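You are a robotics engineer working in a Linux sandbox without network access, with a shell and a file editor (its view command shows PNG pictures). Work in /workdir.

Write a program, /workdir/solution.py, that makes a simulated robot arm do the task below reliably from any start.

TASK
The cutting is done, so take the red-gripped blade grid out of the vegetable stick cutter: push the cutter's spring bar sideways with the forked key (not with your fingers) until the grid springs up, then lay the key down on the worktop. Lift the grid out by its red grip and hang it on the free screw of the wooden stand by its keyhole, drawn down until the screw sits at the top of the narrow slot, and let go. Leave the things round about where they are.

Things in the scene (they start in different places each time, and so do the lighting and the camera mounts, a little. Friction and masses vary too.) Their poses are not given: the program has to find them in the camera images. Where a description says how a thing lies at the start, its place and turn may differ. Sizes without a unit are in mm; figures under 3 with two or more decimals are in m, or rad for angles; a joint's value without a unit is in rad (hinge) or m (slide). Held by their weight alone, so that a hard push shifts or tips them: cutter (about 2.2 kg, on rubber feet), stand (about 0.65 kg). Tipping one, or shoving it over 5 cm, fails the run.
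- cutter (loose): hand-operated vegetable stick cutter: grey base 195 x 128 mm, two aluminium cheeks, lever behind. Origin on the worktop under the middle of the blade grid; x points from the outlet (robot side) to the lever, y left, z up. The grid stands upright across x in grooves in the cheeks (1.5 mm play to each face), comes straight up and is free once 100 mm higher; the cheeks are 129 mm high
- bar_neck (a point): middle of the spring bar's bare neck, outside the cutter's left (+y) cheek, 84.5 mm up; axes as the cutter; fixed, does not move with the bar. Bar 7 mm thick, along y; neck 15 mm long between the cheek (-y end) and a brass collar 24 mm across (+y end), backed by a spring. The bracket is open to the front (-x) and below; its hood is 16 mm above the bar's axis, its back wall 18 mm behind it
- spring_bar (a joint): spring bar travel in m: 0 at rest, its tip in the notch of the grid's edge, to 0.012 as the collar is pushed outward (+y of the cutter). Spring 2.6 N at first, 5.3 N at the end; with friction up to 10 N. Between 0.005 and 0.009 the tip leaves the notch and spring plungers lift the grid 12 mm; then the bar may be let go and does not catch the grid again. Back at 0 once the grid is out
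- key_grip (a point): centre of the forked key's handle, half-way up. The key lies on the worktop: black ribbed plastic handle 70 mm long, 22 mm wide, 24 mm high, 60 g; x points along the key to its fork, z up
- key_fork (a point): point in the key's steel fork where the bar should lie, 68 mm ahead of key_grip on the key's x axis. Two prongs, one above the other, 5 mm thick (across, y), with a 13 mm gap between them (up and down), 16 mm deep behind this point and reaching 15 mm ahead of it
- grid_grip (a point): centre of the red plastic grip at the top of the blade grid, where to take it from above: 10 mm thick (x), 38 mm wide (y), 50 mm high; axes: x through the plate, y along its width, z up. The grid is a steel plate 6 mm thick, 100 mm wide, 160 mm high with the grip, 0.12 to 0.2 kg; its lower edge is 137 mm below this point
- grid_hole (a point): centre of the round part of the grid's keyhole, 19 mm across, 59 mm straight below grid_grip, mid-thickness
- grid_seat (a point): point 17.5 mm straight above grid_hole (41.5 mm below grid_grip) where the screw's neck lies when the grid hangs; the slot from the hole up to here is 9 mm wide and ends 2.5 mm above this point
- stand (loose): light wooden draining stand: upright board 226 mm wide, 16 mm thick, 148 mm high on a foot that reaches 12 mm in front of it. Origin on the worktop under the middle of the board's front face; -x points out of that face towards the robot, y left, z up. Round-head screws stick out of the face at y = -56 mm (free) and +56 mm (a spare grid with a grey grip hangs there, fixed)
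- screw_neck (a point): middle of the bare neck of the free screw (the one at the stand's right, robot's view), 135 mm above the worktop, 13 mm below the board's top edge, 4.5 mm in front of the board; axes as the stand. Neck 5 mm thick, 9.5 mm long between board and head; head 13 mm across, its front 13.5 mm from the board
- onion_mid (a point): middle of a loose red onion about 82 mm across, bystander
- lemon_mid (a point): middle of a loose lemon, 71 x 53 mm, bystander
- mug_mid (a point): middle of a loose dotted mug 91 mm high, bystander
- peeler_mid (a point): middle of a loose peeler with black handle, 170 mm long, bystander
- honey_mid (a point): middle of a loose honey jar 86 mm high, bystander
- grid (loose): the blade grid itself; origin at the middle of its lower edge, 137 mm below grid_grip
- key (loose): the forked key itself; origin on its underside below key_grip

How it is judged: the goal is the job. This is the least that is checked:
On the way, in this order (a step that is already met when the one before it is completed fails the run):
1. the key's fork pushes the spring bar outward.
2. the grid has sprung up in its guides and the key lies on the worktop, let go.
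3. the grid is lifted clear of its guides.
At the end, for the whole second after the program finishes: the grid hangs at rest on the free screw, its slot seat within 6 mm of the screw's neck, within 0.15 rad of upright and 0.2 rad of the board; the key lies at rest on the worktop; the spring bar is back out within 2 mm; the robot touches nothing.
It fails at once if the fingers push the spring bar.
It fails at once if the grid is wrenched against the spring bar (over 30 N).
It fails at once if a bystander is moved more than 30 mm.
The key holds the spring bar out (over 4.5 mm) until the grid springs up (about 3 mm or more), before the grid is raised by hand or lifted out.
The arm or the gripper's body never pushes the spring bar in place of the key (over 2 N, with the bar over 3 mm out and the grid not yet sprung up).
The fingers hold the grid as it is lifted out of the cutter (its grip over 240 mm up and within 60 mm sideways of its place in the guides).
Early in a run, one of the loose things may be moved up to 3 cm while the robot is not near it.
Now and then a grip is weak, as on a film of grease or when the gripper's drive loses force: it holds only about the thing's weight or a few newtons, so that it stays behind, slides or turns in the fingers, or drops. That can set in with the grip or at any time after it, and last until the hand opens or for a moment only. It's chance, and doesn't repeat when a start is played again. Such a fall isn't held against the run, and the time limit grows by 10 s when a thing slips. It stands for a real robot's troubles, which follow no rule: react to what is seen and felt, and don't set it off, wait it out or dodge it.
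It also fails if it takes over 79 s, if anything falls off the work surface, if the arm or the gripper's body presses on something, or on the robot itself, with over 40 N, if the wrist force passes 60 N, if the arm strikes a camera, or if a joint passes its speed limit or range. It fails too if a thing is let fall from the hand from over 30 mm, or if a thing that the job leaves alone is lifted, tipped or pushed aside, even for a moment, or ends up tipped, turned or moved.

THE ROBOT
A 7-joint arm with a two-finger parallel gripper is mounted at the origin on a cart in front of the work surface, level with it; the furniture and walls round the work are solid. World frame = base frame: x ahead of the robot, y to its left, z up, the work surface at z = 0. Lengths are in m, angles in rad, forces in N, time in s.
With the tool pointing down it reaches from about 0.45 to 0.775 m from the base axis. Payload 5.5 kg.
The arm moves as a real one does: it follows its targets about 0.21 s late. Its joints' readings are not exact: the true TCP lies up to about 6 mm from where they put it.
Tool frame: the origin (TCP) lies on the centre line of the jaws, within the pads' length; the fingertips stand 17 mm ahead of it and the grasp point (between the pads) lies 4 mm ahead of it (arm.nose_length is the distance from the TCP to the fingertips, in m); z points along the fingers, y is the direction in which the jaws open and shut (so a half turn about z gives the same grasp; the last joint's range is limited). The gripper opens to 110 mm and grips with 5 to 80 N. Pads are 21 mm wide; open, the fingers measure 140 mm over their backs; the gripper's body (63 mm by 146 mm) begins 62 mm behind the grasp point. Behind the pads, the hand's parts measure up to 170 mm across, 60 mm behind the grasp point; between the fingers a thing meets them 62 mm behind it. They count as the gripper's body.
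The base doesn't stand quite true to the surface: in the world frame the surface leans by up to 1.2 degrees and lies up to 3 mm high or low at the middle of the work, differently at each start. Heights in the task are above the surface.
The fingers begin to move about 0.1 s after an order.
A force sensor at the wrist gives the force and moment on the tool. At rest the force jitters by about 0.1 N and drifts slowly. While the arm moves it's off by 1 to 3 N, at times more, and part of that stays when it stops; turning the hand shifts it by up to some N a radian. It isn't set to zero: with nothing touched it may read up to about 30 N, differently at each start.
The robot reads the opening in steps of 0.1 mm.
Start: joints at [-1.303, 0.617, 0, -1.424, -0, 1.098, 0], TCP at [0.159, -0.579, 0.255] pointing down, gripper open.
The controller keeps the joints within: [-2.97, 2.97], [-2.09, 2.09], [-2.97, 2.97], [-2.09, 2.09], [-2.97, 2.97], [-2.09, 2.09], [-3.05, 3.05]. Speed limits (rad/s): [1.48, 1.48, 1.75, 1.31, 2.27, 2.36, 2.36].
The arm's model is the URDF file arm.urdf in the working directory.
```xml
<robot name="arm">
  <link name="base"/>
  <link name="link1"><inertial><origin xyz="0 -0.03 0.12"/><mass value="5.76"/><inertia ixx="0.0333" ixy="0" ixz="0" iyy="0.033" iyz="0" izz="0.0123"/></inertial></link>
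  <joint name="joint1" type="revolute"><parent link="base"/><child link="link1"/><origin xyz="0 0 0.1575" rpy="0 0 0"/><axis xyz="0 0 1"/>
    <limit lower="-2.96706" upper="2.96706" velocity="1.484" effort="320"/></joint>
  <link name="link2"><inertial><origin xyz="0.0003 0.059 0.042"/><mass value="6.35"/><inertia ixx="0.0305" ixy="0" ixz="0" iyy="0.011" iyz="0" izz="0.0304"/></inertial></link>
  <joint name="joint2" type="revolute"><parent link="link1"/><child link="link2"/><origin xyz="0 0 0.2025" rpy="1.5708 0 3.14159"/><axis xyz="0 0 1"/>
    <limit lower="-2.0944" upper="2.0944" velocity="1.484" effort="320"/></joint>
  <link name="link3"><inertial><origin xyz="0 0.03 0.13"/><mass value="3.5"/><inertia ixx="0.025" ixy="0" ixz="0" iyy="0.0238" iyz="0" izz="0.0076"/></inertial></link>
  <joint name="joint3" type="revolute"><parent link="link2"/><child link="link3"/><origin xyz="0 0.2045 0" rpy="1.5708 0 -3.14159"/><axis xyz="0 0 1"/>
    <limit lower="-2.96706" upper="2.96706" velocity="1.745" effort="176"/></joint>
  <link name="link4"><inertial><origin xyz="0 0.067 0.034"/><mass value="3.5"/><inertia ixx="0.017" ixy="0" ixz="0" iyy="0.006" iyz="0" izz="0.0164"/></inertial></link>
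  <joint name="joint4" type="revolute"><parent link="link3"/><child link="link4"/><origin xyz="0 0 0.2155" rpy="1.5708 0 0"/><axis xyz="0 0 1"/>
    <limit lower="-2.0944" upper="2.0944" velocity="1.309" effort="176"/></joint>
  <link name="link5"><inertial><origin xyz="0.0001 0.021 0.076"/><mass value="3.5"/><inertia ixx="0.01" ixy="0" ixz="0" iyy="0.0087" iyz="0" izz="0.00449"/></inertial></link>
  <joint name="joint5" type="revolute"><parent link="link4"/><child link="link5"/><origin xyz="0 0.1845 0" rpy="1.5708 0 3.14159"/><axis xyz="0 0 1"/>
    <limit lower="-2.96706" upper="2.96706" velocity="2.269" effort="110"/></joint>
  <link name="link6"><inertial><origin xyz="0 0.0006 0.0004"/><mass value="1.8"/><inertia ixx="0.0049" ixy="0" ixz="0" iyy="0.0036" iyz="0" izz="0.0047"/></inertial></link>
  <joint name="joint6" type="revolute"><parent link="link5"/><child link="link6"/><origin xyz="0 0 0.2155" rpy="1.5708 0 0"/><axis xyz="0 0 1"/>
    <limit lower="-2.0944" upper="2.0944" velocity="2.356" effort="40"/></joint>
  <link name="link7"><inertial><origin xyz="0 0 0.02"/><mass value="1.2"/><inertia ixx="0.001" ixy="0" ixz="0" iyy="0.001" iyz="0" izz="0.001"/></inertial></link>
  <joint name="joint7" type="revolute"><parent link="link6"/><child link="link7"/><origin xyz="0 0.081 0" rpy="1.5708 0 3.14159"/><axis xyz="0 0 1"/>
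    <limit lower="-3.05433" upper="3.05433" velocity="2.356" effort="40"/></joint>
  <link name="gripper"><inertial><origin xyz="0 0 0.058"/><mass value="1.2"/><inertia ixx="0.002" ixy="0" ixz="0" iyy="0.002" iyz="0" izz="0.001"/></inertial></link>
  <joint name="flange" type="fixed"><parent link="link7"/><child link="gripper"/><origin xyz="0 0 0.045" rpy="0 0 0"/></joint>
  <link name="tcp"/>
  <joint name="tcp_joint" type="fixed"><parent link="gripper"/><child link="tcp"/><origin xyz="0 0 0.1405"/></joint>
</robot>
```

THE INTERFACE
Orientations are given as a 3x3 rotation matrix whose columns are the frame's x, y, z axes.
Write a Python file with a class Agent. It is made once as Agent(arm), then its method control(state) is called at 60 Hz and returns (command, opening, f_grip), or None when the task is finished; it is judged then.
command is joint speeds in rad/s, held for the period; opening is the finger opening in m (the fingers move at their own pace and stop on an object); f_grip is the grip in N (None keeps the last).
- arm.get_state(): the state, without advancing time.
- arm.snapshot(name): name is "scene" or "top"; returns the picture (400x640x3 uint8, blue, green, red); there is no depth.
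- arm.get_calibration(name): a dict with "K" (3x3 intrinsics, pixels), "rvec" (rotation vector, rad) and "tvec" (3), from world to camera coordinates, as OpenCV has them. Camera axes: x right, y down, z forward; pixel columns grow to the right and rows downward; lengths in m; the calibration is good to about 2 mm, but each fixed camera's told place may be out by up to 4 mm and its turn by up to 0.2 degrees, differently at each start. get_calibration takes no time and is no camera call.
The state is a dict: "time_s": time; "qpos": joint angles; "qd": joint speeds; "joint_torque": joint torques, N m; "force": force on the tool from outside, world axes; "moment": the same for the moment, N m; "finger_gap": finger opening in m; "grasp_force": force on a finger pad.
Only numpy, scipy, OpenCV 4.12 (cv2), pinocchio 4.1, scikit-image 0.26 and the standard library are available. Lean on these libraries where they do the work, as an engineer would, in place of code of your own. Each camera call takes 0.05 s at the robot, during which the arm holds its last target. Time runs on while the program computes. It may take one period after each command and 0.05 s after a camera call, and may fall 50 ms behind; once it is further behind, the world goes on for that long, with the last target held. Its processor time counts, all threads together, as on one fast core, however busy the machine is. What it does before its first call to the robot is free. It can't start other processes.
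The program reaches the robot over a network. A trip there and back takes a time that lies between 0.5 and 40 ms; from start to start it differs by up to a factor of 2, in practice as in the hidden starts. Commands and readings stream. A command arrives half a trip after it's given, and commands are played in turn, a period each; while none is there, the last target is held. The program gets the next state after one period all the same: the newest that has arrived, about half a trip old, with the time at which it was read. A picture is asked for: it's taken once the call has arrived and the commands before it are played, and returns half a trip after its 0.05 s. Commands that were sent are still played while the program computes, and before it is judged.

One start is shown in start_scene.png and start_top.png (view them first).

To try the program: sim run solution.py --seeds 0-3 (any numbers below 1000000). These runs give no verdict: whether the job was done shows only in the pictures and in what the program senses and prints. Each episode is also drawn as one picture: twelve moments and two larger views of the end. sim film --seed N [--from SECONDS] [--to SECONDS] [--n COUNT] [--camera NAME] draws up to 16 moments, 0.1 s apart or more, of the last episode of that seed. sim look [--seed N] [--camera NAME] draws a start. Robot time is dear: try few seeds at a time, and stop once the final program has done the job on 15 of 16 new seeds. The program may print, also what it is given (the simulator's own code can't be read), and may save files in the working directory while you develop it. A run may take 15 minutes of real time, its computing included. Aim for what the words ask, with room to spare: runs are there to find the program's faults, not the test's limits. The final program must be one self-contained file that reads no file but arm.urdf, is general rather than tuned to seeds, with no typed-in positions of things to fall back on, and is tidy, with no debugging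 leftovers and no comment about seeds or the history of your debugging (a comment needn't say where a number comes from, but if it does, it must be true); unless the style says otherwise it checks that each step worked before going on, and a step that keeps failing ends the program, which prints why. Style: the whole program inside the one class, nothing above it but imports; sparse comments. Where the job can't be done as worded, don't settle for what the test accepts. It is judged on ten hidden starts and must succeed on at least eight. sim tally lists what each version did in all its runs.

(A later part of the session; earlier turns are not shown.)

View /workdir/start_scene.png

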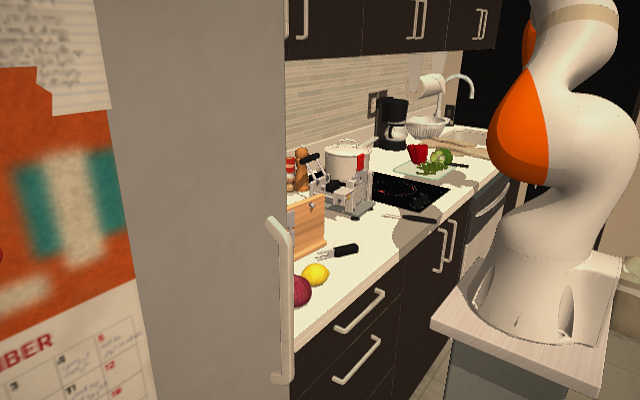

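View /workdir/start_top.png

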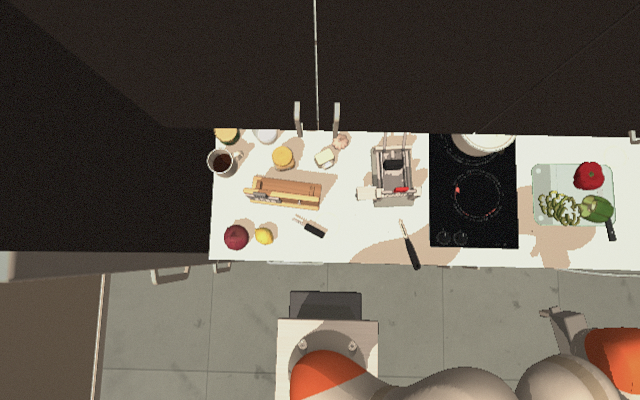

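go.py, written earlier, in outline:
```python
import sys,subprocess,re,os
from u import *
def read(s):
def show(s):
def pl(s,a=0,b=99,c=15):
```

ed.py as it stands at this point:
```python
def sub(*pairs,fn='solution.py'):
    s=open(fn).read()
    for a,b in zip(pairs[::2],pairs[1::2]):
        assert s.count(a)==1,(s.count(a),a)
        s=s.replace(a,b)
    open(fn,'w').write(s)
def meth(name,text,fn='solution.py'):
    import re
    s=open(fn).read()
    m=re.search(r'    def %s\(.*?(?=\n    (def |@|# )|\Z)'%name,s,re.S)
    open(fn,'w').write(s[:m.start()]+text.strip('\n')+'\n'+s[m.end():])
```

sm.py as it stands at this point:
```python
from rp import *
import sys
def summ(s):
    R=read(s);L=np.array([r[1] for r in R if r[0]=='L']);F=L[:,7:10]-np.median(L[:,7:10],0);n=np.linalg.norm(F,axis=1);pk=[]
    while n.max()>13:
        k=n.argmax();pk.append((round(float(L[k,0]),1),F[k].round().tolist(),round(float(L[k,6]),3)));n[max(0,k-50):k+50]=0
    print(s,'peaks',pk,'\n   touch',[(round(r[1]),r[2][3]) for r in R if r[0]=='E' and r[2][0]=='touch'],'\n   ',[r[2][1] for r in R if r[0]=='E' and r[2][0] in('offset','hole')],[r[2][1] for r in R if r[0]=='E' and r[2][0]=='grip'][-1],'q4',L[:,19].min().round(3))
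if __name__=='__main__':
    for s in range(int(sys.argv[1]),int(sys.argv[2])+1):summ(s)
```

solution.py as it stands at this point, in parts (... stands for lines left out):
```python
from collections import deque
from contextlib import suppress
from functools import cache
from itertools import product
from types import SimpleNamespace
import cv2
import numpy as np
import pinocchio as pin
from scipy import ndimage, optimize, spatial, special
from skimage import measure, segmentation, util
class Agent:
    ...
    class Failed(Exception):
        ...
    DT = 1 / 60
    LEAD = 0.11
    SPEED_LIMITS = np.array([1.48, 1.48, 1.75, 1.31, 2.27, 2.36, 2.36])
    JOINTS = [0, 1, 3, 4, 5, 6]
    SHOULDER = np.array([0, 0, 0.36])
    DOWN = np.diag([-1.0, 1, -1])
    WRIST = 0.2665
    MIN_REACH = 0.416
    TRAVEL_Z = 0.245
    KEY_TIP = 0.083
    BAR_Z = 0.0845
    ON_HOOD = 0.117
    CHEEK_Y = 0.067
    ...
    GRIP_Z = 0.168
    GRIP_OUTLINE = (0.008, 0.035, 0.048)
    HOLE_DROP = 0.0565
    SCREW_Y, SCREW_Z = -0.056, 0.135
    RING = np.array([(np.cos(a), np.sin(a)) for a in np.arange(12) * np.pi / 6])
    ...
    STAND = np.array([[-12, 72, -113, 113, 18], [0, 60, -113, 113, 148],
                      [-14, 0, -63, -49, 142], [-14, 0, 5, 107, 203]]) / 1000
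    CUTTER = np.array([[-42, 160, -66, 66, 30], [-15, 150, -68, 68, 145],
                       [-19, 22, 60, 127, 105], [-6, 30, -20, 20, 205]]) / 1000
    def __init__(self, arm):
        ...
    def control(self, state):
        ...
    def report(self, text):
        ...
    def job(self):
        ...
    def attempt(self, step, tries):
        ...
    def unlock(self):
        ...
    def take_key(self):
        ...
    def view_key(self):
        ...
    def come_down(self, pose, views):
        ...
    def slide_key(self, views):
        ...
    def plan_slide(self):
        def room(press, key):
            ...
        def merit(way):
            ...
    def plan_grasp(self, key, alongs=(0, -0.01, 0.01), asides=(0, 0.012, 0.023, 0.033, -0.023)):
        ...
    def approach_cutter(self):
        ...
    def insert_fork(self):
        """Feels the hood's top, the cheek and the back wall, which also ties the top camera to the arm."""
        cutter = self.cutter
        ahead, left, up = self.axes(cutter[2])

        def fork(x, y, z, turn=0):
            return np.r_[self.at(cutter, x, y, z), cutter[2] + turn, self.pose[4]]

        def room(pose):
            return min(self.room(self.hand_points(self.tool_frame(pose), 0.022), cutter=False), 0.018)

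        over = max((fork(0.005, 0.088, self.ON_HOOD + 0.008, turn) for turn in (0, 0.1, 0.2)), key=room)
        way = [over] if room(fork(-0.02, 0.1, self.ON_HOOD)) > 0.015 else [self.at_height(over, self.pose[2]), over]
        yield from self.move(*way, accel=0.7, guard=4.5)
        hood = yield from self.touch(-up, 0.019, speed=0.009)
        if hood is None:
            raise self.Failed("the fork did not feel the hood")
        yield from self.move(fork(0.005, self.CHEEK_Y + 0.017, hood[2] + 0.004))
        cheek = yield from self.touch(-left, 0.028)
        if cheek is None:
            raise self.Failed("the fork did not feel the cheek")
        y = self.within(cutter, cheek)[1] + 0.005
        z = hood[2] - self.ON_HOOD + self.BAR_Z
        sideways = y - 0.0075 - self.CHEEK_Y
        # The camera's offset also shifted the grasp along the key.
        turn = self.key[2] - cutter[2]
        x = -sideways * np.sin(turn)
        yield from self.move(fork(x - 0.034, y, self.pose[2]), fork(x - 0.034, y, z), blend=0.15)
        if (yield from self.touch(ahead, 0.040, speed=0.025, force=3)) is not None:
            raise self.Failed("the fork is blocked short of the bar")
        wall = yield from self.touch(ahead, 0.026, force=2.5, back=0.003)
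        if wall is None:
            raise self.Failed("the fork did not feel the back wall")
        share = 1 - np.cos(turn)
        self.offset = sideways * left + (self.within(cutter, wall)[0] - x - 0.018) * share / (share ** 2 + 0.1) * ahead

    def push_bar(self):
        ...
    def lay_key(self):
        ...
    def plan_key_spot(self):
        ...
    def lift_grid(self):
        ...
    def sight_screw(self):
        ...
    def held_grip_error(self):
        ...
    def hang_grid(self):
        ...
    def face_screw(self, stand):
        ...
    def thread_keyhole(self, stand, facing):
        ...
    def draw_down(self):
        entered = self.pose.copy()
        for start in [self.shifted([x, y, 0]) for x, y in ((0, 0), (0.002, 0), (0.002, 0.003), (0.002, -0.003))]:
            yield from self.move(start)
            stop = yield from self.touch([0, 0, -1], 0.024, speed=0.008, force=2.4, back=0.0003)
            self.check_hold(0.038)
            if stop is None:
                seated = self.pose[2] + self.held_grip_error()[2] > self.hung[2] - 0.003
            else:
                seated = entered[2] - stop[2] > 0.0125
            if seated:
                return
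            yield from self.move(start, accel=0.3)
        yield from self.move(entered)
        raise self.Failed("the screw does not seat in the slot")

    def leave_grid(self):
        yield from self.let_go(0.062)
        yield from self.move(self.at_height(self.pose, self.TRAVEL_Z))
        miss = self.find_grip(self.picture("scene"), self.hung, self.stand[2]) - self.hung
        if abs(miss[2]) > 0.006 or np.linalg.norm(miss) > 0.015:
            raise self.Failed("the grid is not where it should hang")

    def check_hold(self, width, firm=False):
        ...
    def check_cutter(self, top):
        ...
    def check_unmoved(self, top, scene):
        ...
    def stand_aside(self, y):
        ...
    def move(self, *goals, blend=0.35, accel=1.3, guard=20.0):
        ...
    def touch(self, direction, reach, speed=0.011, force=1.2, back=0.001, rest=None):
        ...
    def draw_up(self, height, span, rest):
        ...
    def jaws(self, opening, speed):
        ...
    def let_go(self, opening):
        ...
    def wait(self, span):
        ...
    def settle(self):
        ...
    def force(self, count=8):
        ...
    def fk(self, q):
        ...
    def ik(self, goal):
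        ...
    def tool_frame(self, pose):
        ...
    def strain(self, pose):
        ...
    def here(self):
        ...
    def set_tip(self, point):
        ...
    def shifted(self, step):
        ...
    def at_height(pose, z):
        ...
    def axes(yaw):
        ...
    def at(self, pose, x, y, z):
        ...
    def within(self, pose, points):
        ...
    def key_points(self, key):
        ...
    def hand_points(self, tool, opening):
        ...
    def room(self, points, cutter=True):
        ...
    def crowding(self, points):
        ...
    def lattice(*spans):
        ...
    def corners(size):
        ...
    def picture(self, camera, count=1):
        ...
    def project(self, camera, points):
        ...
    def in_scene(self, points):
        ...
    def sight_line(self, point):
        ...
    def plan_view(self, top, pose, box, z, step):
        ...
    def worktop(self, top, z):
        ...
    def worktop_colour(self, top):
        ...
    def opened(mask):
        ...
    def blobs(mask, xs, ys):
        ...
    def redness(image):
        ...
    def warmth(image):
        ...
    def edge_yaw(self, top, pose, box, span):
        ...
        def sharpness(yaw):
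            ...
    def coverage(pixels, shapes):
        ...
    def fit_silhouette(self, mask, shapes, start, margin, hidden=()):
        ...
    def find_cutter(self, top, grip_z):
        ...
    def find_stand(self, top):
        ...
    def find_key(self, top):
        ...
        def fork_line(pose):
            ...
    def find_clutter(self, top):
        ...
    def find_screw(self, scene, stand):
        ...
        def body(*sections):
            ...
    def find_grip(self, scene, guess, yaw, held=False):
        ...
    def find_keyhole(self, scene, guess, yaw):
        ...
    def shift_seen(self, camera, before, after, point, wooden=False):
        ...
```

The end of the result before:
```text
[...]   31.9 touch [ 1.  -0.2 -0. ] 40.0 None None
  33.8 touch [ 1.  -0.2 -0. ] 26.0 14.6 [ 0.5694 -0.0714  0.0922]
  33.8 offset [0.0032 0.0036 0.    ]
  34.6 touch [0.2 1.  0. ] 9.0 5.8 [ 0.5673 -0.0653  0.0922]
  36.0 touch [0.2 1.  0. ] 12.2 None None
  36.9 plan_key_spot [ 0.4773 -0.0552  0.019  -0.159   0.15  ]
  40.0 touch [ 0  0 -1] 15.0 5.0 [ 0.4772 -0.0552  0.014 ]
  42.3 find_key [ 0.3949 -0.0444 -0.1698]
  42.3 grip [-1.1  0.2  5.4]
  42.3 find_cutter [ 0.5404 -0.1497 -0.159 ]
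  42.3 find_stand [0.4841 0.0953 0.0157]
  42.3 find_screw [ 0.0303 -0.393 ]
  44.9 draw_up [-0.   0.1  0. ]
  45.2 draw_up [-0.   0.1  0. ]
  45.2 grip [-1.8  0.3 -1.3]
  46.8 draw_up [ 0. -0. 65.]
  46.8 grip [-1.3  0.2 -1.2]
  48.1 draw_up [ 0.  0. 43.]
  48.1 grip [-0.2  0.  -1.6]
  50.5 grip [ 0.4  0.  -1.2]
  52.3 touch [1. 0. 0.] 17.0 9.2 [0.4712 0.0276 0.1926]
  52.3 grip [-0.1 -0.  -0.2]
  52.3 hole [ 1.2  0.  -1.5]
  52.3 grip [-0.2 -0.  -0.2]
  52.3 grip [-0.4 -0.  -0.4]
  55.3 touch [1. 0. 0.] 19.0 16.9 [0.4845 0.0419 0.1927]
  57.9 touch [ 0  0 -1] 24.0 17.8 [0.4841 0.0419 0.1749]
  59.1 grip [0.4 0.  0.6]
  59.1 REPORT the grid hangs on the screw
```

```bash
cd /workdir; python3 -c "
from go import *
pl(104,20.5,42,12)"
```

View /workdir/pics/p.png

View /workdir/pics/film_35_104.png

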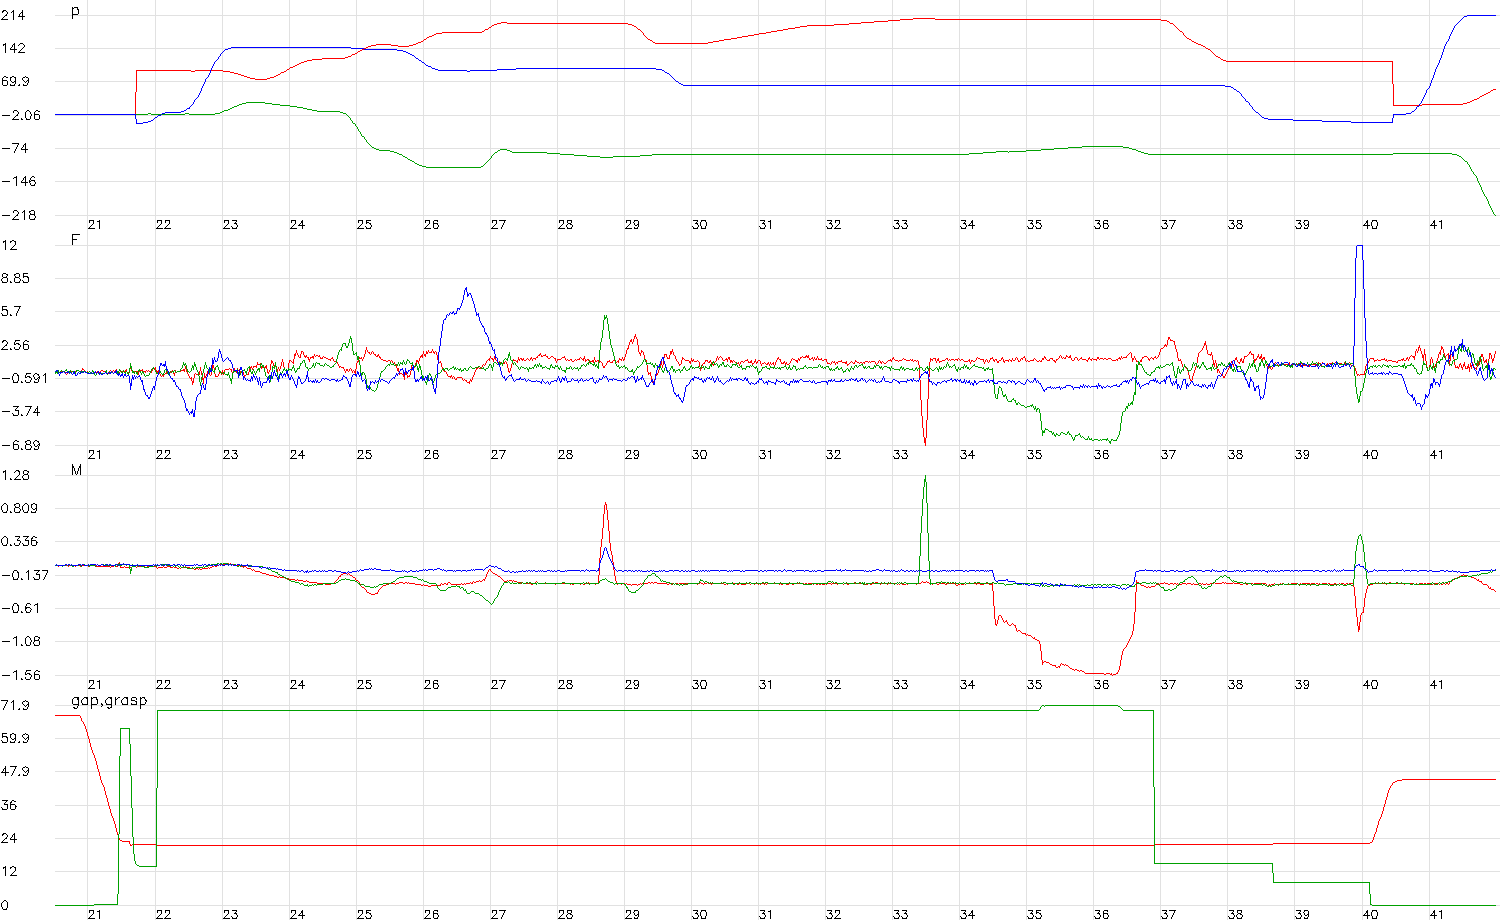

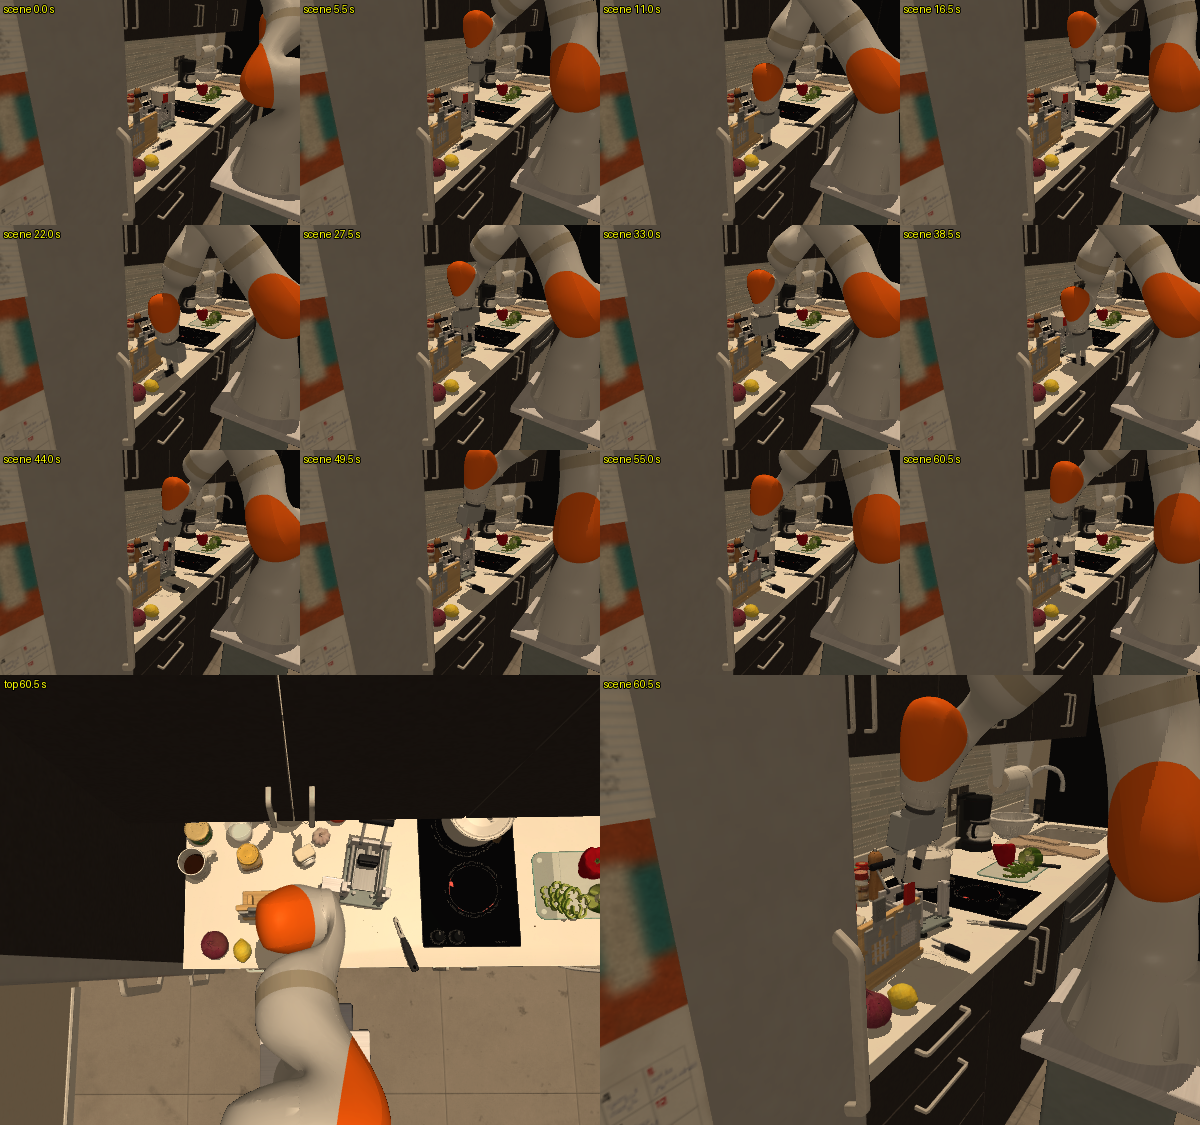

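```bash
cd /workdir; python3 - <<'E'
from ed import *
sub('''        way = [over] if room(fork(-0.02, 0.1, self.ON_HOOD)) > 0.015 else [self.at_height(over, self.pose[2]), over]
        yield from self.move(*way, accel=0.7, guard=4.5)
''','''        free = self.force(3)
        yield from self.move(self.at_height(over, self.pose[2]), over, blend=0.5, accel=0.6, guard=12)
        if (self.force(3) - free)[2] > 2:  # The key had drooped, and the hood has levelled it.
            yield from self.move(self.shifted([0, 0, 0.002]))
''','-up, 0.019, speed=0.009','-up, 0.020, speed=0.009')
E
sed -n 1,420p solution.py; awk 'length>120' solution.py
```

```text
from collections import deque
from contextlib import suppress
from functools import cache
from itertools import product
from types import SimpleNamespace

import cv2
import numpy as np
import pinocchio as pin
from scipy import ndimage, optimize, spatial, special
from skimage import measure, segmentation, util


class Agent:
    """Frees the blade grid with the key and hangs it on the stand.

    A thing's pose is (x, y, yaw) on the worktop. The hand's pose is (x, y, z, yaw, pitch) of its
    working point; at zero yaw the jaws open along y, and pitch leans the wrist forward.
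    """

    class Failed(Exception):
        pass

    DT = 1 / 60
    LEAD = 0.11
    SPEED_LIMITS = np.array([1.48, 1.48, 1.75, 1.31, 2.27, 2.36, 2.36])
    JOINTS = [0, 1, 3, 4, 5, 6]
    SHOULDER = np.array([0, 0, 0.36])
    DOWN = np.diag([-1.0, 1, -1])
    WRIST = 0.2665
    MIN_REACH = 0.416
    TRAVEL_Z = 0.245

    KEY_TIP = 0.083
    BAR_Z = 0.0845
    ON_HOOD = 0.117
    CHEEK_Y = 0.067
    # The red grip as the cameras see it: its height when locked, its size, the drop to the keyhole.
    GRIP_Z = 0.168
    GRIP_OUTLINE = (0.008, 0.035, 0.048)
    HOLE_DROP = 0.0565
    SCREW_Y, SCREW_Z = -0.056, 0.135
    RING = np.array([(np.cos(a), np.sin(a)) for a in np.arange(12) * np.pi / 6])
    # Blocks standing on the worktop: x from, x to, y from, y to, height.
    STAND = np.array([[-12, 72, -113, 113, 18], [0, 60, -113, 113, 148],
                      [-14, 0, -63, -49, 142], [-14, 0, 5, 107, 203]]) / 1000
    CUTTER = np.array([[-42, 160, -66, 66, 30], [-15, 150, -68, 68, 145],
                       [-19, 22, 60, 127, 105], [-6, 30, -20, 20, 205]]) / 1000

    def __init__(self, arm):
        cv2.setNumThreads(1)
        self.arm = arm
        self.model = pin.buildModelFromUrdf("arm.urdf")
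        self.data = self.model.createData()
        self.tcp = self.model.getFrameId("tcp")
        self.cameras = {name: arm.get_calibration(name) for name in ("top", "scene")}
        self.state = arm.get_state()
        self.q = np.array(self.state["qpos"])
        start = self.fk(self.q)
        self.pose = np.r_[start.translation, np.arctan2(-start.rotation[0, 1], start.rotation[1, 1]), 0]
        self.tip = np.zeros(3)
        self.opening, self.squeeze = 0.11, 20.0
        self.forces = deque(maxlen=8)
        self.cutter = self.cutter_view = self.stand = self.key = self.clutter = None
        self.doubted = self.hung = None
        self.offset, self.scene_shift = np.zeros(3), np.zeros(2)
        self.script = self.job()

    def control(self, state):
        self.state = state
        self.forces.append(np.array(state["force"]))
        try:
            next(self.script)
        except StopIteration:
            return None
        except self.Failed as why:
            self.report(f"giving up: {why}")
            return None
        speed = (self.ik(self.tool_frame(self.pose)) - self.q) / self.DT
        speed /= max(1, np.max(np.abs(speed) / (0.9 * self.SPEED_LIMITS)))
        self.q = self.q + speed * self.DT
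        return speed, self.opening, self.squeeze

    def report(self, text):
        print(f"{self.state['time_s']:.1f} s: {text}")

    # The job

    def job(self):
        top = self.picture("top")
        self.cutter, self.cutter_view = self.find_cutter(top, self.GRIP_Z), top
        self.stand = self.find_stand(top)
        self.key = self.find_key(top)
        self.clutter = self.find_clutter(top)
        grip = self.at(self.cutter, 0, 0, self.GRIP_Z)
        seen = self.find_grip(self.picture("scene"), grip, self.cutter[2])
        self.scene_shift = self.project("scene", seen) - self.project("scene", grip)
        yield from self.attempt(self.unlock, 3)
        self.stand = self.find_stand(self.picture("top", 2))
        self.sight_screw()
        yield from self.attempt(self.lift_grid, 3)
        yield from self.attempt(self.hang_grid, 3)
        yield from self.leave_grid()
        self.report("the grid hangs on the screw")

    def attempt(self, step, tries):
        for _ in range(tries):
            try:
                return (yield from step())
            except self.Failed as why:
                self.report(f"{step.__name__}: {why}")
        raise self.Failed(f"{step.__name__} failed {tries} times")

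    def unlock(self):
        yield from self.attempt(self.take_key, 4)
        try:
            yield from self.attempt(self.approach_cutter, 2)
            yield from self.insert_fork()
            yield from self.push_bar()
        except self.Failed as why:
            self.report(f"using the key: {why}")
        yield from self.lay_key()
        top = self.picture("top")
        yield from self.stand_aside(min(self.pose[1], self.key[1]))
        self.key = self.find_key(self.picture("top"))
        grip = self.find_grip(self.picture("scene"), self.at(self.cutter, 0, 0, self.GRIP_Z + 0.006), self.cutter[2])
        if grip[2] < self.GRIP_Z + 0.005:
            raise self.Failed("the grid has not sprung up")
        with suppress(self.Failed):
            self.cutter = self.find_cutter(top, grip[2])
        self.scene_shift += self.project("scene", grip) - self.project("scene", grip + self.offset)

    def take_key(self):
        try:
            views = yield from self.view_key()
            if self.plan_grasp(self.key).room < 0.009:
                yield from self.slide_key(views)
                views = yield from self.view_key()
            plan = self.plan_grasp(self.key)
            if plan.room < 0.005:
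                raise self.Failed("there is no room for the hand at the key")
            self.opening, self.squeeze = plan.opening, 20.0
            yield from self.come_down(plan.pose, views)
            yield from self.touch([0, 0, -1], 0.005, speed=0.005, force=2, back=0.003)
            yield from self.jaws(0.016, 0.08)
            self.opening, self.squeeze = 0.0, 70.0
            yield from self.wait(0.3)
            self.check_hold(0.022)
            self.set_tip(self.at(self.key, self.KEY_TIP, self.within(self.key, self.pose[:3])[1], 0.012))
            yield from self.move(self.at_height(self.pose, 0.035))
            self.check_hold(0.022, firm=True)
        except self.Failed:
            yield from self.let_go(0.044 if 0.003 < self.state["finger_gap"] else 0)
            raise

    def view_key(self):
        yield from self.stand_aside(self.key[1])
        top, scene = self.picture("top"), self.picture("scene")
        self.stand = self.find_stand(top)
        self.key = self.find_key(top)
        return top, scene

    def come_down(self, pose, views):
        yield from self.move(self.at_height(pose, self.TRAVEL_Z - 0.01), self.at_height(pose, 0.175))
        self.check_unmoved(*views)
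        yield from self.move(self.at_height(pose, 0.11), guard=8)
        self.check_unmoved(*views)
        yield from self.move(pose, accel=0.8, guard=6)

    def slide_key(self, views):
        """Presses the shut fingertips on a key that is hemmed in and draws it into the open."""
        press, way = self.plan_slide()
        self.opening = 0.0
        yield from self.come_down(press, views)
        yield from self.wait(0.15)
        rest = self.force()
        if (yield from self.touch([0, 0, -1], 0.022, speed=0.005, force=2, back=0, rest=rest)) is None:
            raise self.Failed("the fingertips did not feel the key")
        for u in np.linspace(-0.15, 1, int((0.5 + np.linalg.norm(way) / 0.016) / self.DT)):
            self.pose[2] += 0.00007 * ((self.force(2) - rest)[2] - 9) * self.DT
            self.pose[:2] = press[:2] + max(u, 0) * way
            yield
        yield from self.move(self.shifted([0, 0, 0.01]), guard=np.inf)
        self.key[:2] += way

    def plan_slide(self):
        def room(press, key):
            return min(self.room(self.hand_points(self.tool_frame(press), 0)), self.room(self.key_points(key)))

        presses = [(np.r_[self.at(self.key, along, aside, 0.053), yaw, 0], 0.1 * abs(along) + 0.3 * abs(aside))
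                   for along, aside, yaw in product((0, -0.018, 0.018), (0, -0.009, 0.009), (self.stand[2], self.cutter[2]))]
        press = max(presses, key=lambda option: min(room(option[0], self.key), 0.014) - option[1])[0]
        if room(press, self.key) < 0.002:
            raise self.Failed("the hand cannot get at the key")

        def merit(way):
            passage = min(room(press + np.r_[u * way, 0, 0, 0], self.key + np.r_[u * way, 0]) for u in (0.5, 1))
            grasp = self.plan_grasp(self.key + np.r_[way, 0], alongs=(0,), asides=(0, 0.02))
            crowding = self.crowding(self.key_points(self.key + np.r_[way, 0]))
            return grasp.merit + 5 * min(passage, 0.012) - crowding - 0.05 * np.linalg.norm(way)

        return press, max((length * heading for length in (0.025, 0.045, 0.07) for heading in self.RING), key=merit)

    def plan_grasp(self, key, alongs=(0, -0.01, 0.01), asides=(0, 0.012, 0.023, 0.033, -0.023)):
        """Where room is short the hand comes down off-centre, and a finger sweeps the key to the middle."""
        entry = np.linalg.norm(self.at(self.cutter, -0.010 - self.KEY_TIP, self.CHEEK_Y, 0))
        plans = []
        for along, aside, pitch in product(alongs, asides, (0, 0.05, 0.1, 0.15, -0.1)):
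            # At the cutter, the hand must clear the red grip and the wrist must be within reach.
            if along + 0.11 * pitch > 0.017:
                continue
            cramped = max(0, self.MIN_REACH - entry - along - self.WRIST * pitch)
            pose, opening = np.r_[self.at(key, along, aside, 0.029), key[2], pitch], 0.044 + 2 * abs(aside)
            hand = self.hand_points(self.tool_frame(pose), opening)
            room, strain = self.room(hand), self.strain(pose)
            pose[2] += 0.012 - hand[:, 2].min()
            cost = (0.03 * abs(aside) + 0.04 * abs(along) + 0.005 * abs(pitch) + 0.3 * self.crowding(hand)
                    + strain * (0.05 + strain) + cramped * (0.1 + 10 * cramped))
            plans.append(SimpleNamespace(pose=pose, opening=opening, room=room, merit=min(room, 0.016) - cost))
        plan = max(plans, key=lambda plan: plan.merit)
        # A higher hold lets the hand's body pass over a stand that is close to the bracket.
        if self.room(self.at(self.cutter, *self.lattice((-0.15, -0.03), (0.1, 0.165), (0.1, 0.1)).T), cutter=False) < 0.01:
            plan.pose[2] += 0.003
        return plan

    def approach_cutter(self):
        self.check_hold(0.022)
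        lifted = self.at_height(self.pose, 0.175)
        x, y, _ = self.fk(self.q).translation
        hand = max(x, self.MIN_REACH), max(y, self.cutter[1] + 0.19), self.cutter[2]
        yield from self.move(lifted, np.r_[self.at(hand, self.KEY_TIP, 0, lifted[2]), hand[2], lifted[4]])
        self.cutter_view = self.picture("top")
        self.cutter = self.find_cutter(self.cutter_view, self.GRIP_Z)
        yield from self.move(np.r_[self.at(self.cutter, -0.040, 0.088, 0.170), self.cutter[2], lifted[4]], guard=8)
        self.check_cutter(self.picture("top"))
        self.check_hold(0.022, firm=True)

    def insert_fork(self):
        """Feels the hood's top, the cheek and the back wall, which also ties the top camera to the arm."""
        cutter = self.cutter
        ahead, left, up = self.axes(cutter[2])

        def fork(x, y, z, turn=0):
            return np.r_[self.at(cutter, x, y, z), cutter[2] + turn, self.pose[4]]

        def room(pose):
            return min(self.room(self.hand_points(self.tool_frame(pose), 0.022), cutter=False), 0.018)

        over = max((fork(0.005, 0.088, self.ON_HOOD + 0.008, turn) for turn in (0, 0.1, 0.2)), key=room)
        free = self.force(3)
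        yield from self.move(self.at_height(over, self.pose[2]), over, blend=0.5, accel=0.6, guard=12)
        if (self.force(3) - free)[2] > 2:  # The key had drooped, and the hood has levelled it.
            yield from self.move(self.shifted([0, 0, 0.002]))
        hood = yield from self.touch(-up, 0.020, speed=0.009)
        if hood is None:
            raise self.Failed("the fork did not feel the hood")
        yield from self.move(fork(0.005, self.CHEEK_Y + 0.017, hood[2] + 0.004))
        cheek = yield from self.touch(-left, 0.028)
        if cheek is None:
            raise self.Failed("the fork did not feel the cheek")
        y = self.within(cutter, cheek)[1] + 0.005
        z = hood[2] - self.ON_HOOD + self.BAR_Z
        sideways = y - 0.0075 - self.CHEEK_Y
        # The camera's offset also shifted the grasp along the key.
        turn = self.key[2] - cutter[2]
        x = -sideways * np.sin(turn)
        yield from self.move(fork(x - 0.034, y, self.pose[2]), fork(x - 0.034, y, z), blend=0.15)
        if (yield from self.touch(ahead, 0.040, speed=0.025, force=3)) is not None:
            raise self.Failed("the fork is blocked short of the bar")
        wall = yield from self.touch(ahead, 0.026, force=2.5, back=0.003)
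        if wall is None:
            raise self.Failed("the fork did not feel the back wall")
        share = 1 - np.cos(turn)
        self.offset = sideways * left + (self.within(cutter, wall)[0] - x - 0.018) * share / (share ** 2 + 0.1) * ahead

    def push_bar(self):
        left = self.axes(self.cutter[2])[1]
        yield from self.wait(0.1)
        neck, rest = self.pose.copy(), self.force(5)
        collar = yield from self.touch(left, 0.009, force=1.5, back=0, rest=rest)
        if collar is None:
            yield from self.move(neck, guard=np.inf)
            raise self.Failed("the fork did not feel the collar")
        yield from self.touch(left, 0.0122, force=13, back=0, rest=rest)
        yield from self.wait(0.3)
        travel, load = (self.here() - collar) @ left, (rest - self.force()) @ left
        yield from self.move(neck, accel=0.4, guard=np.inf)
        if travel < 0.009 or load < 2:
            raise self.Failed("the bar did not give way like a spring")

    def lay_key(self):
        x, y, z = self.within(self.cutter, self.pose[:3])
        clear = np.r_[self.at(self.cutter, min(x, max(x - 0.052, -0.042)), y, z), self.pose[3:]]
        if self.state["finger_gap"] > 0.003:
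            down = self.plan_key_spot()
            # A light grip gives way, should the key meet the worktop early.
            self.squeeze = 15.0
            yield from self.move(clear, self.at_height(down, z), down, blend=0.25, accel=0.9, guard=np.inf)
            self.squeeze = 8.0
            yield from self.touch([0, 0, -1], 0.015, speed=0.005, force=3, back=0.0002)
            self.key = np.r_[self.shifted([-self.KEY_TIP, 0, 0])[:2], self.pose[3]]
        yield from self.let_go(0.045)

    def plan_key_spot(self):
        """The hand pose that lays the key down in front of the cutter's bracket with the most room."""
        plans = []
        for x, y, turn in product(np.arange(-0.16, -0.07, 0.01), np.arange(0.06, 0.13, 0.02), (0, 0.4, 0.8)):
            key = np.r_[self.at(self.cutter, x, y, 0)[:2], self.cutter[2] + turn]
            pose = np.r_[self.at(key, self.KEY_TIP, 0, 0.019), key[2], self.pose[4]]
            points = np.vstack([self.key_points(key), self.hand_points(self.tool_frame(pose), 0.045)])
            cost = (0.2 * self.strain(pose) + 0.5 * self.crowding(points)
                    + 0.05 * np.hypot(x + 0.12, y - 0.1) + 0.005 * turn)
            plans.append((min(self.room(points), 0.018) - cost, pose))
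        return max(plans, key=lambda plan: plan[0])[1]

    def lift_grid(self):
        front = self.at(self.stand + self.offset, -0.025, self.SCREW_Y, 0)
        # Held by its edges, the grid lets the wrist lean back, away from the wall cupboards.
        pitch = -np.clip((np.linalg.norm(front) - self.MIN_REACH + 0.008) / self.WRIST, 0.07, 0.25)
        cutter = self.cutter + self.offset
        grasp = np.r_[self.at(cutter, 0, 0, self.GRIP_Z + 0.017), cutter[2], pitch]
        self.opening, self.squeeze = 0.062, 5.0
        try:
            yield from self.move(self.at_height(grasp, self.TRAVEL_Z), grasp)
            yield from self.wait(0.15)
            rest = self.force()
            yield from self.jaws(0.046, 0.08)
            self.opening = 0.034
            yield from self.draw_up(0, 0.5, rest)
            self.opening, self.squeeze = 0.0, 35.0
            yield from self.draw_up(0, 0.3, rest)
            self.check_hold(0.038)
            self.set_tip(self.pose[:3] - [0, 0, 0.005])
            start = self.held_grip_error()
            yield from self.draw_up(0.065, 1.3, rest)
            self.check_hold(0.038, firm=True)
            if start[2] - self.held_grip_error()[2] > 0.004:
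                raise self.Failed("the grid slides in the fingers")
            yield from self.draw_up(0.043, 0.9, rest)
            sag = start[2] - self.held_grip_error()[2]
            if sag > 0.004:
                yield from self.draw_up(sag, 0.4, rest)
            self.check_hold(0.038)
        except self.Failed:
            self.squeeze = 8.0
            if self.state["finger_gap"] > 0.03:
                yield from self.touch([0, 0, -1], self.pose[2] - grasp[2], speed=0.04, force=8)
            yield from self.let_go(0.062)
            yield from self.move(self.at_height(self.pose, self.TRAVEL_Z), guard=np.inf)
            raise
        self.squeeze = 60.0

    def sight_screw(self):
        """Anchors the scene camera on the screw; if that is hidden, it stays anchored as it was."""
        try:
            self.scene_shift = self.find_screw(self.picture("scene"), self.stand + self.offset)
        except self.Failed as why:
            self.report(why)

    def held_grip_error(self):
        here = self.here()
        return self.find_grip(self.picture("scene"), here, self.pose[3], held=True) - here

    def hang_grid(self):
        stand = self.stand + self.offset
        self.check_hold(0.038)
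        front = np.r_[self.at(stand, -0.036, self.SCREW_Y - 0.015, self.SCREW_Z + self.HOLE_DROP), stand[2], self.pose[4]]
        x, y, z = self.within(stand, self.pose[:3])
        back = np.r_[self.at(stand, min(x, -0.036), y, z), self.pose[3:]]
        yield from self.move(back, self.at_height(front, z), front, accel=0.9)
        try:
            facing = yield from self.face_screw(stand)
            yield from self.thread_keyhole(stand, facing)
            yield from self.draw_down()
        except self.Failed:
            aside = np.r_[self.at(stand, -0.036, self.SCREW_Y - 0.05, z), front[3:]]
            yield from self.move(self.shifted([-0.025, 0, 0]), accel=0.1)
            yield from self.move(self.at_height(self.pose, z), aside)
            self.sight_screw()
            raise

    def face_screw(self, stand):
        """Touches the screw's head with the plate for depth; the scene camera then gives the other two axes.

        Returns the hand pose at which the keyhole is just about to pass over the head.
        """
        axes = self.axes(stand[2])
        start = self.shifted([0.010, 0, 0] - axes @ self.held_grip_error())
        for last in False, True:
            yield from self.move(start)
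            yield from self.touch(axes[0], 0.017, speed=0.010, force=0.8, back=0.0003)
            self.check_hold(0.038)
            scene = self.picture("scene")
            grip = self.find_grip(scene, self.here(), stand[2], held=True)
            hole = self.find_keyhole(scene, grip - [0, 0, self.HOLE_DROP], stand[2])
            swing = (hole - grip) @ axes[0] / self.HOLE_DROP
            if last or -0.10 < swing < 0.045:
                break
            start[4] += swing
        miss = axes @ (hole - self.at(stand, -0.0165, self.SCREW_Y, self.SCREW_Z))
        sight = axes @ self.sight_line(hole)
        along_sight = sight * miss[0] / sight[0]
        self.hung = self.at(stand, -0.005, self.SCREW_Y, self.SCREW_Z + self.HOLE_DROP - 0.0175) + along_sight @ axes
        return self.shifted(along_sight - miss)

    def thread_keyhole(self, stand, facing):
        axes = self.axes(stand[2])
        level = self.held_grip_error()[2]
        for y, z in (0, 0), (3.5, 1.5), (-3.5, -1.5), (0, -4), (0, 4):
            self.check_hold(0.038)
            sag = level - self.held_grip_error()[2]
            start = facing + np.r_[np.array([-3, y, z]) @ axes / 1000, 0, 0]
            start[2] += sag if sag > 0.001 else 0
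            yield from self.move(self.shifted([axes[0] @ (start - self.pose)[:3], 0, 0]), start, accel=0.8)
            stop = yield from self.touch(axes[0], 0.019, speed=0.010, force=1.0, back=0.0004)
            if stop is None or (stop - facing[:3]) @ axes[0] > 0.008:
                return
        raise self.Failed("the screw does not enter the keyhole")

    def draw_down(self):
                   for along, aside, yaw in product((0, -0.018, 0.018), (0, -0.009, 0.009), (self.stand[2], self.cutter[2]))]
        if self.room(self.at(self.cutter, *self.lattice((-0.15, -0.03), (0.1, 0.165), (0.1, 0.1)).T), cutter=False) < 0.01:
        front = np.r_[self.at(stand, -0.036, self.SCREW_Y - 0.015, self.SCREW_Z + self.HOLE_DROP), stand[2], self.pose[4]]
        view, _, ys = self.plan_view(top, pose, (-0.013, -0.003, self.SCREW_Y - 0.012, self.SCREW_Y + 0.012), 0.138, 0.0005)
            for centre, angle, length, width in self.blobs(segmentation.clear_border(self.opened(view < level * white)), xs, ys):
        change, filled = self.fit_silhouette(self.redness(scene), lambda v: [self.in_scene(grip + v @ axes[::2] / 1000)],
        change, filled = self.fit_silhouette(mask, lambda c: [self.in_scene(rim + c @ axes[::2] / 1000)], np.zeros(2), 4)
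```

```bash
cd /workdir; python3 - <<'E'
from ed import *
sub('''        self.check_cutter(self.picture("top"))
        self.check_hold(0.022, firm=True)
''','''        self.check_cutter(self.picture("top"))
''','''        cutter = self.cutter
        ahead, left''','''        self.check_hold(0.022, firm=True)
        cutter = self.cutter
        ahead, left''',
'''            aside = np.r_[self.at(stand, -0.036, self.SCREW_Y - 0.05, z), front[3:]]
            yield from self.move(self.shifted([-0.025, 0, 0]), accel=0.1)
''','''            hooked = yield from self.touch(-self.axes(stand[2])[0], 0.022, speed=0.014, force=1.0)
            if hooked is not None:
                yield from self.touch([0, 0, -1], 0.020, speed=0.008, force=2.4, back=0.0003)
                if self.is_seated():
                    return
                yield from self.move(self.shifted([0, 0, 0.003]), self.shifted([-0.022, 0, 0.003]), accel=0.1)
            aside = np.r_[self.at(stand, -0.036, self.SCREW_Y - 0.05, z), front[3:]]
''',
'''            if stop is None:
                seated = self.pose[2] + self.held_grip_error()[2] > self.hung[2] - 0.003
            else:
                seated = entered[2] - stop[2] > 0.0125
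            if seated:
''','''            if (stop is not None and entered[2] - stop[2] > 0.0125) or self.is_seated():
''','''    def leave_grid(''','''    def is_seated(self):
        return self.hung is not None and -0.004 < self.pose[2] + self.held_grip_error()[2] - self.hung[2] < 0.005

    def leave_grid(''',
'''        presses = [(np''','''        yaws = self.stand[2], self.cutter[2]
        presses = [(np''','(self.stand[2], self.cutter[2]))]','yaws)]',
'''        if self.room(self.at(self.cutter, *self.lattice((-0.15, -0.03), (0.1, 0.165), (0.1, 0.1)).T), cutter=False) < 0.01:''',
'''        under_hand = self.at(self.cutter, *self.lattice((-0.15, -0.03), (0.1, 0.165), (0.1, 0.1)).T)
        if self.room(under_hand, cutter=False) < 0.01:''',
'''        front = np.r_[self.at(stand, -0.036, self.SCREW_Y - 0.015, self.SCREW_Z + self.HOLE_DROP), stand[2], self.pose[4]]''',
'''        beside_screw = self.at(stand, -0.036, self.SCREW_Y - 0.015, self.SCREW_Z + self.HOLE_DROP)
        front = np.r_[beside_screw, stand[2], self.pose[4]]''',
'''        view, _, ys = self.plan_view(top, pose, (-0.013, -0.003, self.SCREW_Y - 0.012, self.SCREW_Y + 0.012), 0.138, 0.0005)''',
'''        screw = -0.013, -0.003, self.SCREW_Y - 0.012, self.SCREW_Y + 0.012
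        view, _, ys = self.plan_view(top, pose, screw, 0.138, 0.0005)''',
'''            for centre, angle, length, width in self.blobs(segmentation.clear_border(self.opened(view < level * white)), xs, ys):''',
'''            mask = segmentation.clear_border(self.opened(view < level * white))
            for centre, angle, length, width in self.blobs(mask, xs, ys):''',
'''self.fit_silhouette(self.redness(scene), lambda v: [self.in_scene(grip + v @ axes[::2] / 1000)],
                                             np.zeros(2), 12, hidden)''','''self.fit_silhouette(
            self.redness(scene), lambda step: [self.in_scene(grip + step @ axes[::2] / 1000)], np.zeros(2), 12, hidden)''',
'''self.fit_silhouette(mask, lambda c: [self.in_scene(rim + c @ axes[::2] / 1000)], np.zeros(2), 4)''','''self.fit_silhouette(
            mask, lambda step: [self.in_scene(rim + step @ axes[::2] / 1000)], np.zeros(2), 4)''')
sub("'q4',L[:,19].min().round(3))","'q4',L[:,19].min().round(3),'weak',sorted(set(L[1:,0][(np.abs(np.diff(L[:,13]))<3e-4)&(L[1:,14]>.2)&(np.abs(L[1:,14,None]/[5,8,15,20,35,60,70]-1).min(1)>.07)].round().tolist())))",fn='sm.py')
E
python3 go.py 106-115 | grep -v 'KEY\|drawn\|printed'; python3 sm.py 106 115
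```

```text
seed 106: ran (12.32 s, 0.19 s of it while the program computed)
  peaks (forces smoothed over 0.04 s; joint_speed as a share of its limit): {'wrist_N': 3.31, 'joint_speed': 0.67}
    4.7 s: take_key: the stand or the key has been moved
    6.7 s: take_key: the hand cannot get at the key
    7.1 s: take_key: the hand cannot get at the key
    7.5 s: take_key: the hand cannot get at the key
    7.5 s: unlock: take_key failed 4 times
    8.0 s: take_key: the hand cannot get at the key
    8.4 s: take_key: the hand cannot get at the key
    8.8 s: take_key: the hand cannot get at the key
    9.3 s: take_key: the hand cannot get at the key
    9.3 s: unlock: take_key failed 4 times
    9.7 s: take_key: the hand cannot get at the key
    10.1 s: take_key: the hand cannot get at the key
    10.6 s: take_key: the hand cannot get at the key
    11.0 s: take_key: the hand cannot get at the key
    11.0 s: unlock: take_key failed 4 times
    11.0 s: giving up: unlock failed 3 times
seed 107: ran (62.87 s, 0.26 s of it while the program computed)
  peaks (forces smoothed over 0.04 s; joint_speed as a share of its limit): {'wrist_N': 21.39, 'joint_speed': 0.82}
    4.4 s: take_key: the stand or the key has been moved
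    61.5 s: the grid hangs on the screw
seed 108: ran (49.07 s, 0.2 s of it while the program computed)
  peaks (forces smoothed over 0.04 s; joint_speed as a share of its limit): {'wrist_N': 12.23, 'joint_speed': 0.85}
    3.9 s: take_key: the stand or the key has been moved
    47.7 s: the grid hangs on the screw
seed 109: ran (59.53 s, 0.33 s of it while the program computed)
  peaks (forces smoothed over 0.04 s; joint_speed as a share of its limit): {'wrist_N': 16.23, 'joint_speed': 0.78}
    4.1 s: take_key: the stand or the key has been moved
    58.2 s: the grid hangs on the screw
seed 110: ran (66.74 s, 0.22 s of it while the program computed)
  peaks (forces smoothed over 0.04 s; joint_speed as a share of its limit): {'wrist_N': 15.25, 'joint_speed': 0.71}
    4.1 s: take_key: the stand or the key has been moved
    65.4 s: the grid hangs on the screw
seed 111: ran (47.94 s, 0.11 s of it while the program computed)
  peaks (forces smoothed over 0.04 s; joint_speed as a share of its limit): {'wrist_N': 15.14, 'joint_speed': 0.72}
    46.6 s: the grid hangs on the screw
seed 112: ran (58.98 s, 0.17 s of it while the program computed)
  peaks (forces smoothed over 0.04 s; joint_speed as a share of its limit): {'wrist_N': 14.83, 'joint_speed': 0.84}
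    57.6 s: the grid hangs on the screw
seed 113: ran (51.78 s, 0.12 s of it while the program computed)
  peaks (forces smoothed over 0.04 s; joint_speed as a share of its limit): {'wrist_N': 8.42, 'joint_speed': 0.76}
    4.3 s: take_key: the stand or the key has been moved
    50.4 s: the grid hangs on the screw
seed 114: ran (51.28 s, 0.12 s of it while the program computed)
  peaks (forces smoothed over 0.04 s; joint_speed as a share of its limit): {'wrist_N': 14.81, 'joint_speed': 0.74}
    4.2 s: take_key: the stand or the key has been moved
    49.9 s: the grid hangs on the screw
seed 115: ran (45.33 s, 0.14 s of it while the program computed)
  peaks (forces smoothed over 0.04 s; joint_speed as a share of its limit): {'wrist_N': 15.3, 'joint_speed': 0.74}
    4.0 s: take_key: the stand or the key has been moved
    37.3 s: lift_grid: the red grip is not where it is expected
    40.7 s: lift_grid: the red grip is not where it is expected
    44.0 s: lift_grid: the red grip is not where it is expected
    44.0 s: giving up: lift_grid failed 3 times
10 run
 
106 peaks [] 
   touch [] 
    [] [ 7.3 -0.1  0.2] q4 -1.905 weak []
107 peaks [(11.4, [-5.0, 1.0, 26.0], 0.044), (41.9, [-1.0, 1.0, 25.0], 0.009)] 
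   touch [(11, 9.0), (22, None), (29, 6.6), (30, 8.9), (33, None), (35, 11.9), (36, 5.1), (37, None), (42, 10.3), (55, 8.2), (58, 17.0), (60, 16.8)] 
    [array([-0.0008,  0.0056,  0.    ]), array([ 0.4, -0. ,  0.5])] [ 3.5 -0.4 -1.1] q4 -2.077 weak [11.0, 12.0, 13.0, 14.0, 15.0, 42.0]
108 peaks [(28.8, [-2.0, -1.0, 15.0], 0.012)] 
   touch [(10, None), (16, 6.8), (18, 6.9), (21, None), (22, 12.4), (23, 5.4), (25, None), (29, 6.8), (41, 8.4), (44, 16.8), (47, 16.4)] 
    [array([0.0012, 0.0076, 0.    ]), array([2.2, 0. , 0.1])] [-1.3 -0.   1.3] q4 -2.072 weak []
109 peaks [(10.4, [-2.0, 1.0, 20.0], 0.047), (38.4, [-3.0, 2.0, 18.0], 0.012)] 
   touch [(10, 5.4), (19, None), (26, 4.0), (27, -0.1), (30, None), (32, 16.3), (33, 3.9), (34, None), (38, 6.7), (51, 11.7), (54, 17.5), (57, 17.1)] 
    [array([0.0056, 0.0142, 0.    ]), array([0.5, 0. , 0.1])] [0.6 0.  0.1] q4 -2.062 weak [10.0, 11.0, 12.0, 13.0]
110 peaks [(11.5, [-3.0, 1.0, 19.0], 0.042)] 
   touch [(12, 10.9), (24, None), (31, 7.5), (32, 1.2), (35, None), (38, 24.3), (38, 3.6), (40, None), (46, None), (59, None), (62, 15.2), (64, 17.2)] 
    [array([0.0148, 0.0132, 0.    ]), array([-1.2,  0.1,  1.3])] [ 1.6 -0.1 -1. ] q4 -2.079 weak [11.0, 12.0, 13.0, 14.0, 15.0, 16.0, 32.0]
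111 peaks [(27.5, [-2.0, 2.0, 18.0], 0.012)] 
   touch [(7, None), (15, 6.0), (16, 7.8), (19, None), (21, 13.3), (22, 5.1), (23, None), (28, 6.5), (40, 9.0), (43, 16.3), (45, 17.3)] 
    [array([0.0007, 0.0068, 0.    ]), array([ 0.3,  0. , -0.7])] [ 3.1  0.2 -0.4] q4 -2.079 weak [24.0, 25.0, 26.0]
112 peaks [(8.6, [-2.0, -0.0, 19.0], 0.04), (39.1, [-2.0, -0.0, 17.0], 0.012)] 
   touch [(9, 12.7), (19, None), (26, 5.3), (28, 14.6), (31, None), (33, 14.6), (33, 5.0), (35, None), (39, 7.2), (51, 8.8), (54, 17.0), (56, 17.7)] 
    [array([ 0.0024, -0.0006, -0.    ]), array([ 1.1,  0.1, -0.9])] [-0.3 -0.   0.3] q4 -2.078 weak [8.0, 9.0, 10.0, 11.0, 12.0]
113 peaks [] 
   touch [(11, None), (19, 8.4), (20, 10.8), (23, None), (25, 10.2), (26, 5.5), (27, None), (31, 7.1), (44, 10.3), (47, 17.0), (49, 16.7)] 
    [array([-0.0019,  0.0036,  0.    ]), array([0.2, 0. , 1. ])] [2.  0.1 0.3] q4 -2.072 weak []
114 peaks [(30.7, [-3.0, 3.0, 17.0], 0.013)] 
   touch [(11, None), (18, 3.9), (19, 9.1), (22, None), (25, 18.3), (25, 5.0), (27, None), (31, 5.9), (43, 6.4), (46, 16.7), (49, 17.6)] 
    [array([0.0062, 0.006 , 0.    ]), array([ 1.7, -0.3, -0.1])] [ 4.3 -0.9 -1.9] q4 -2.078 weak []
115 peaks [(30.5, [-2.0, 2.0, 18.0], 0.008)] 
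   touch [(10, None), (18, 8.5), (18, 0.9), (21, None), (24, 18.1), (24, 3.4), (26, None), (31, 10.9), (36, None), (40, None), (43, None)] 
    [array([0.0067, 0.0147, 0.    ])] [-1.4 -0.2  5.2] q4 -2.079 weak [18.0, 19.0, 20.0, 21.0, 22.0, 23.0, 24.0, 26.0, 27.0]
```

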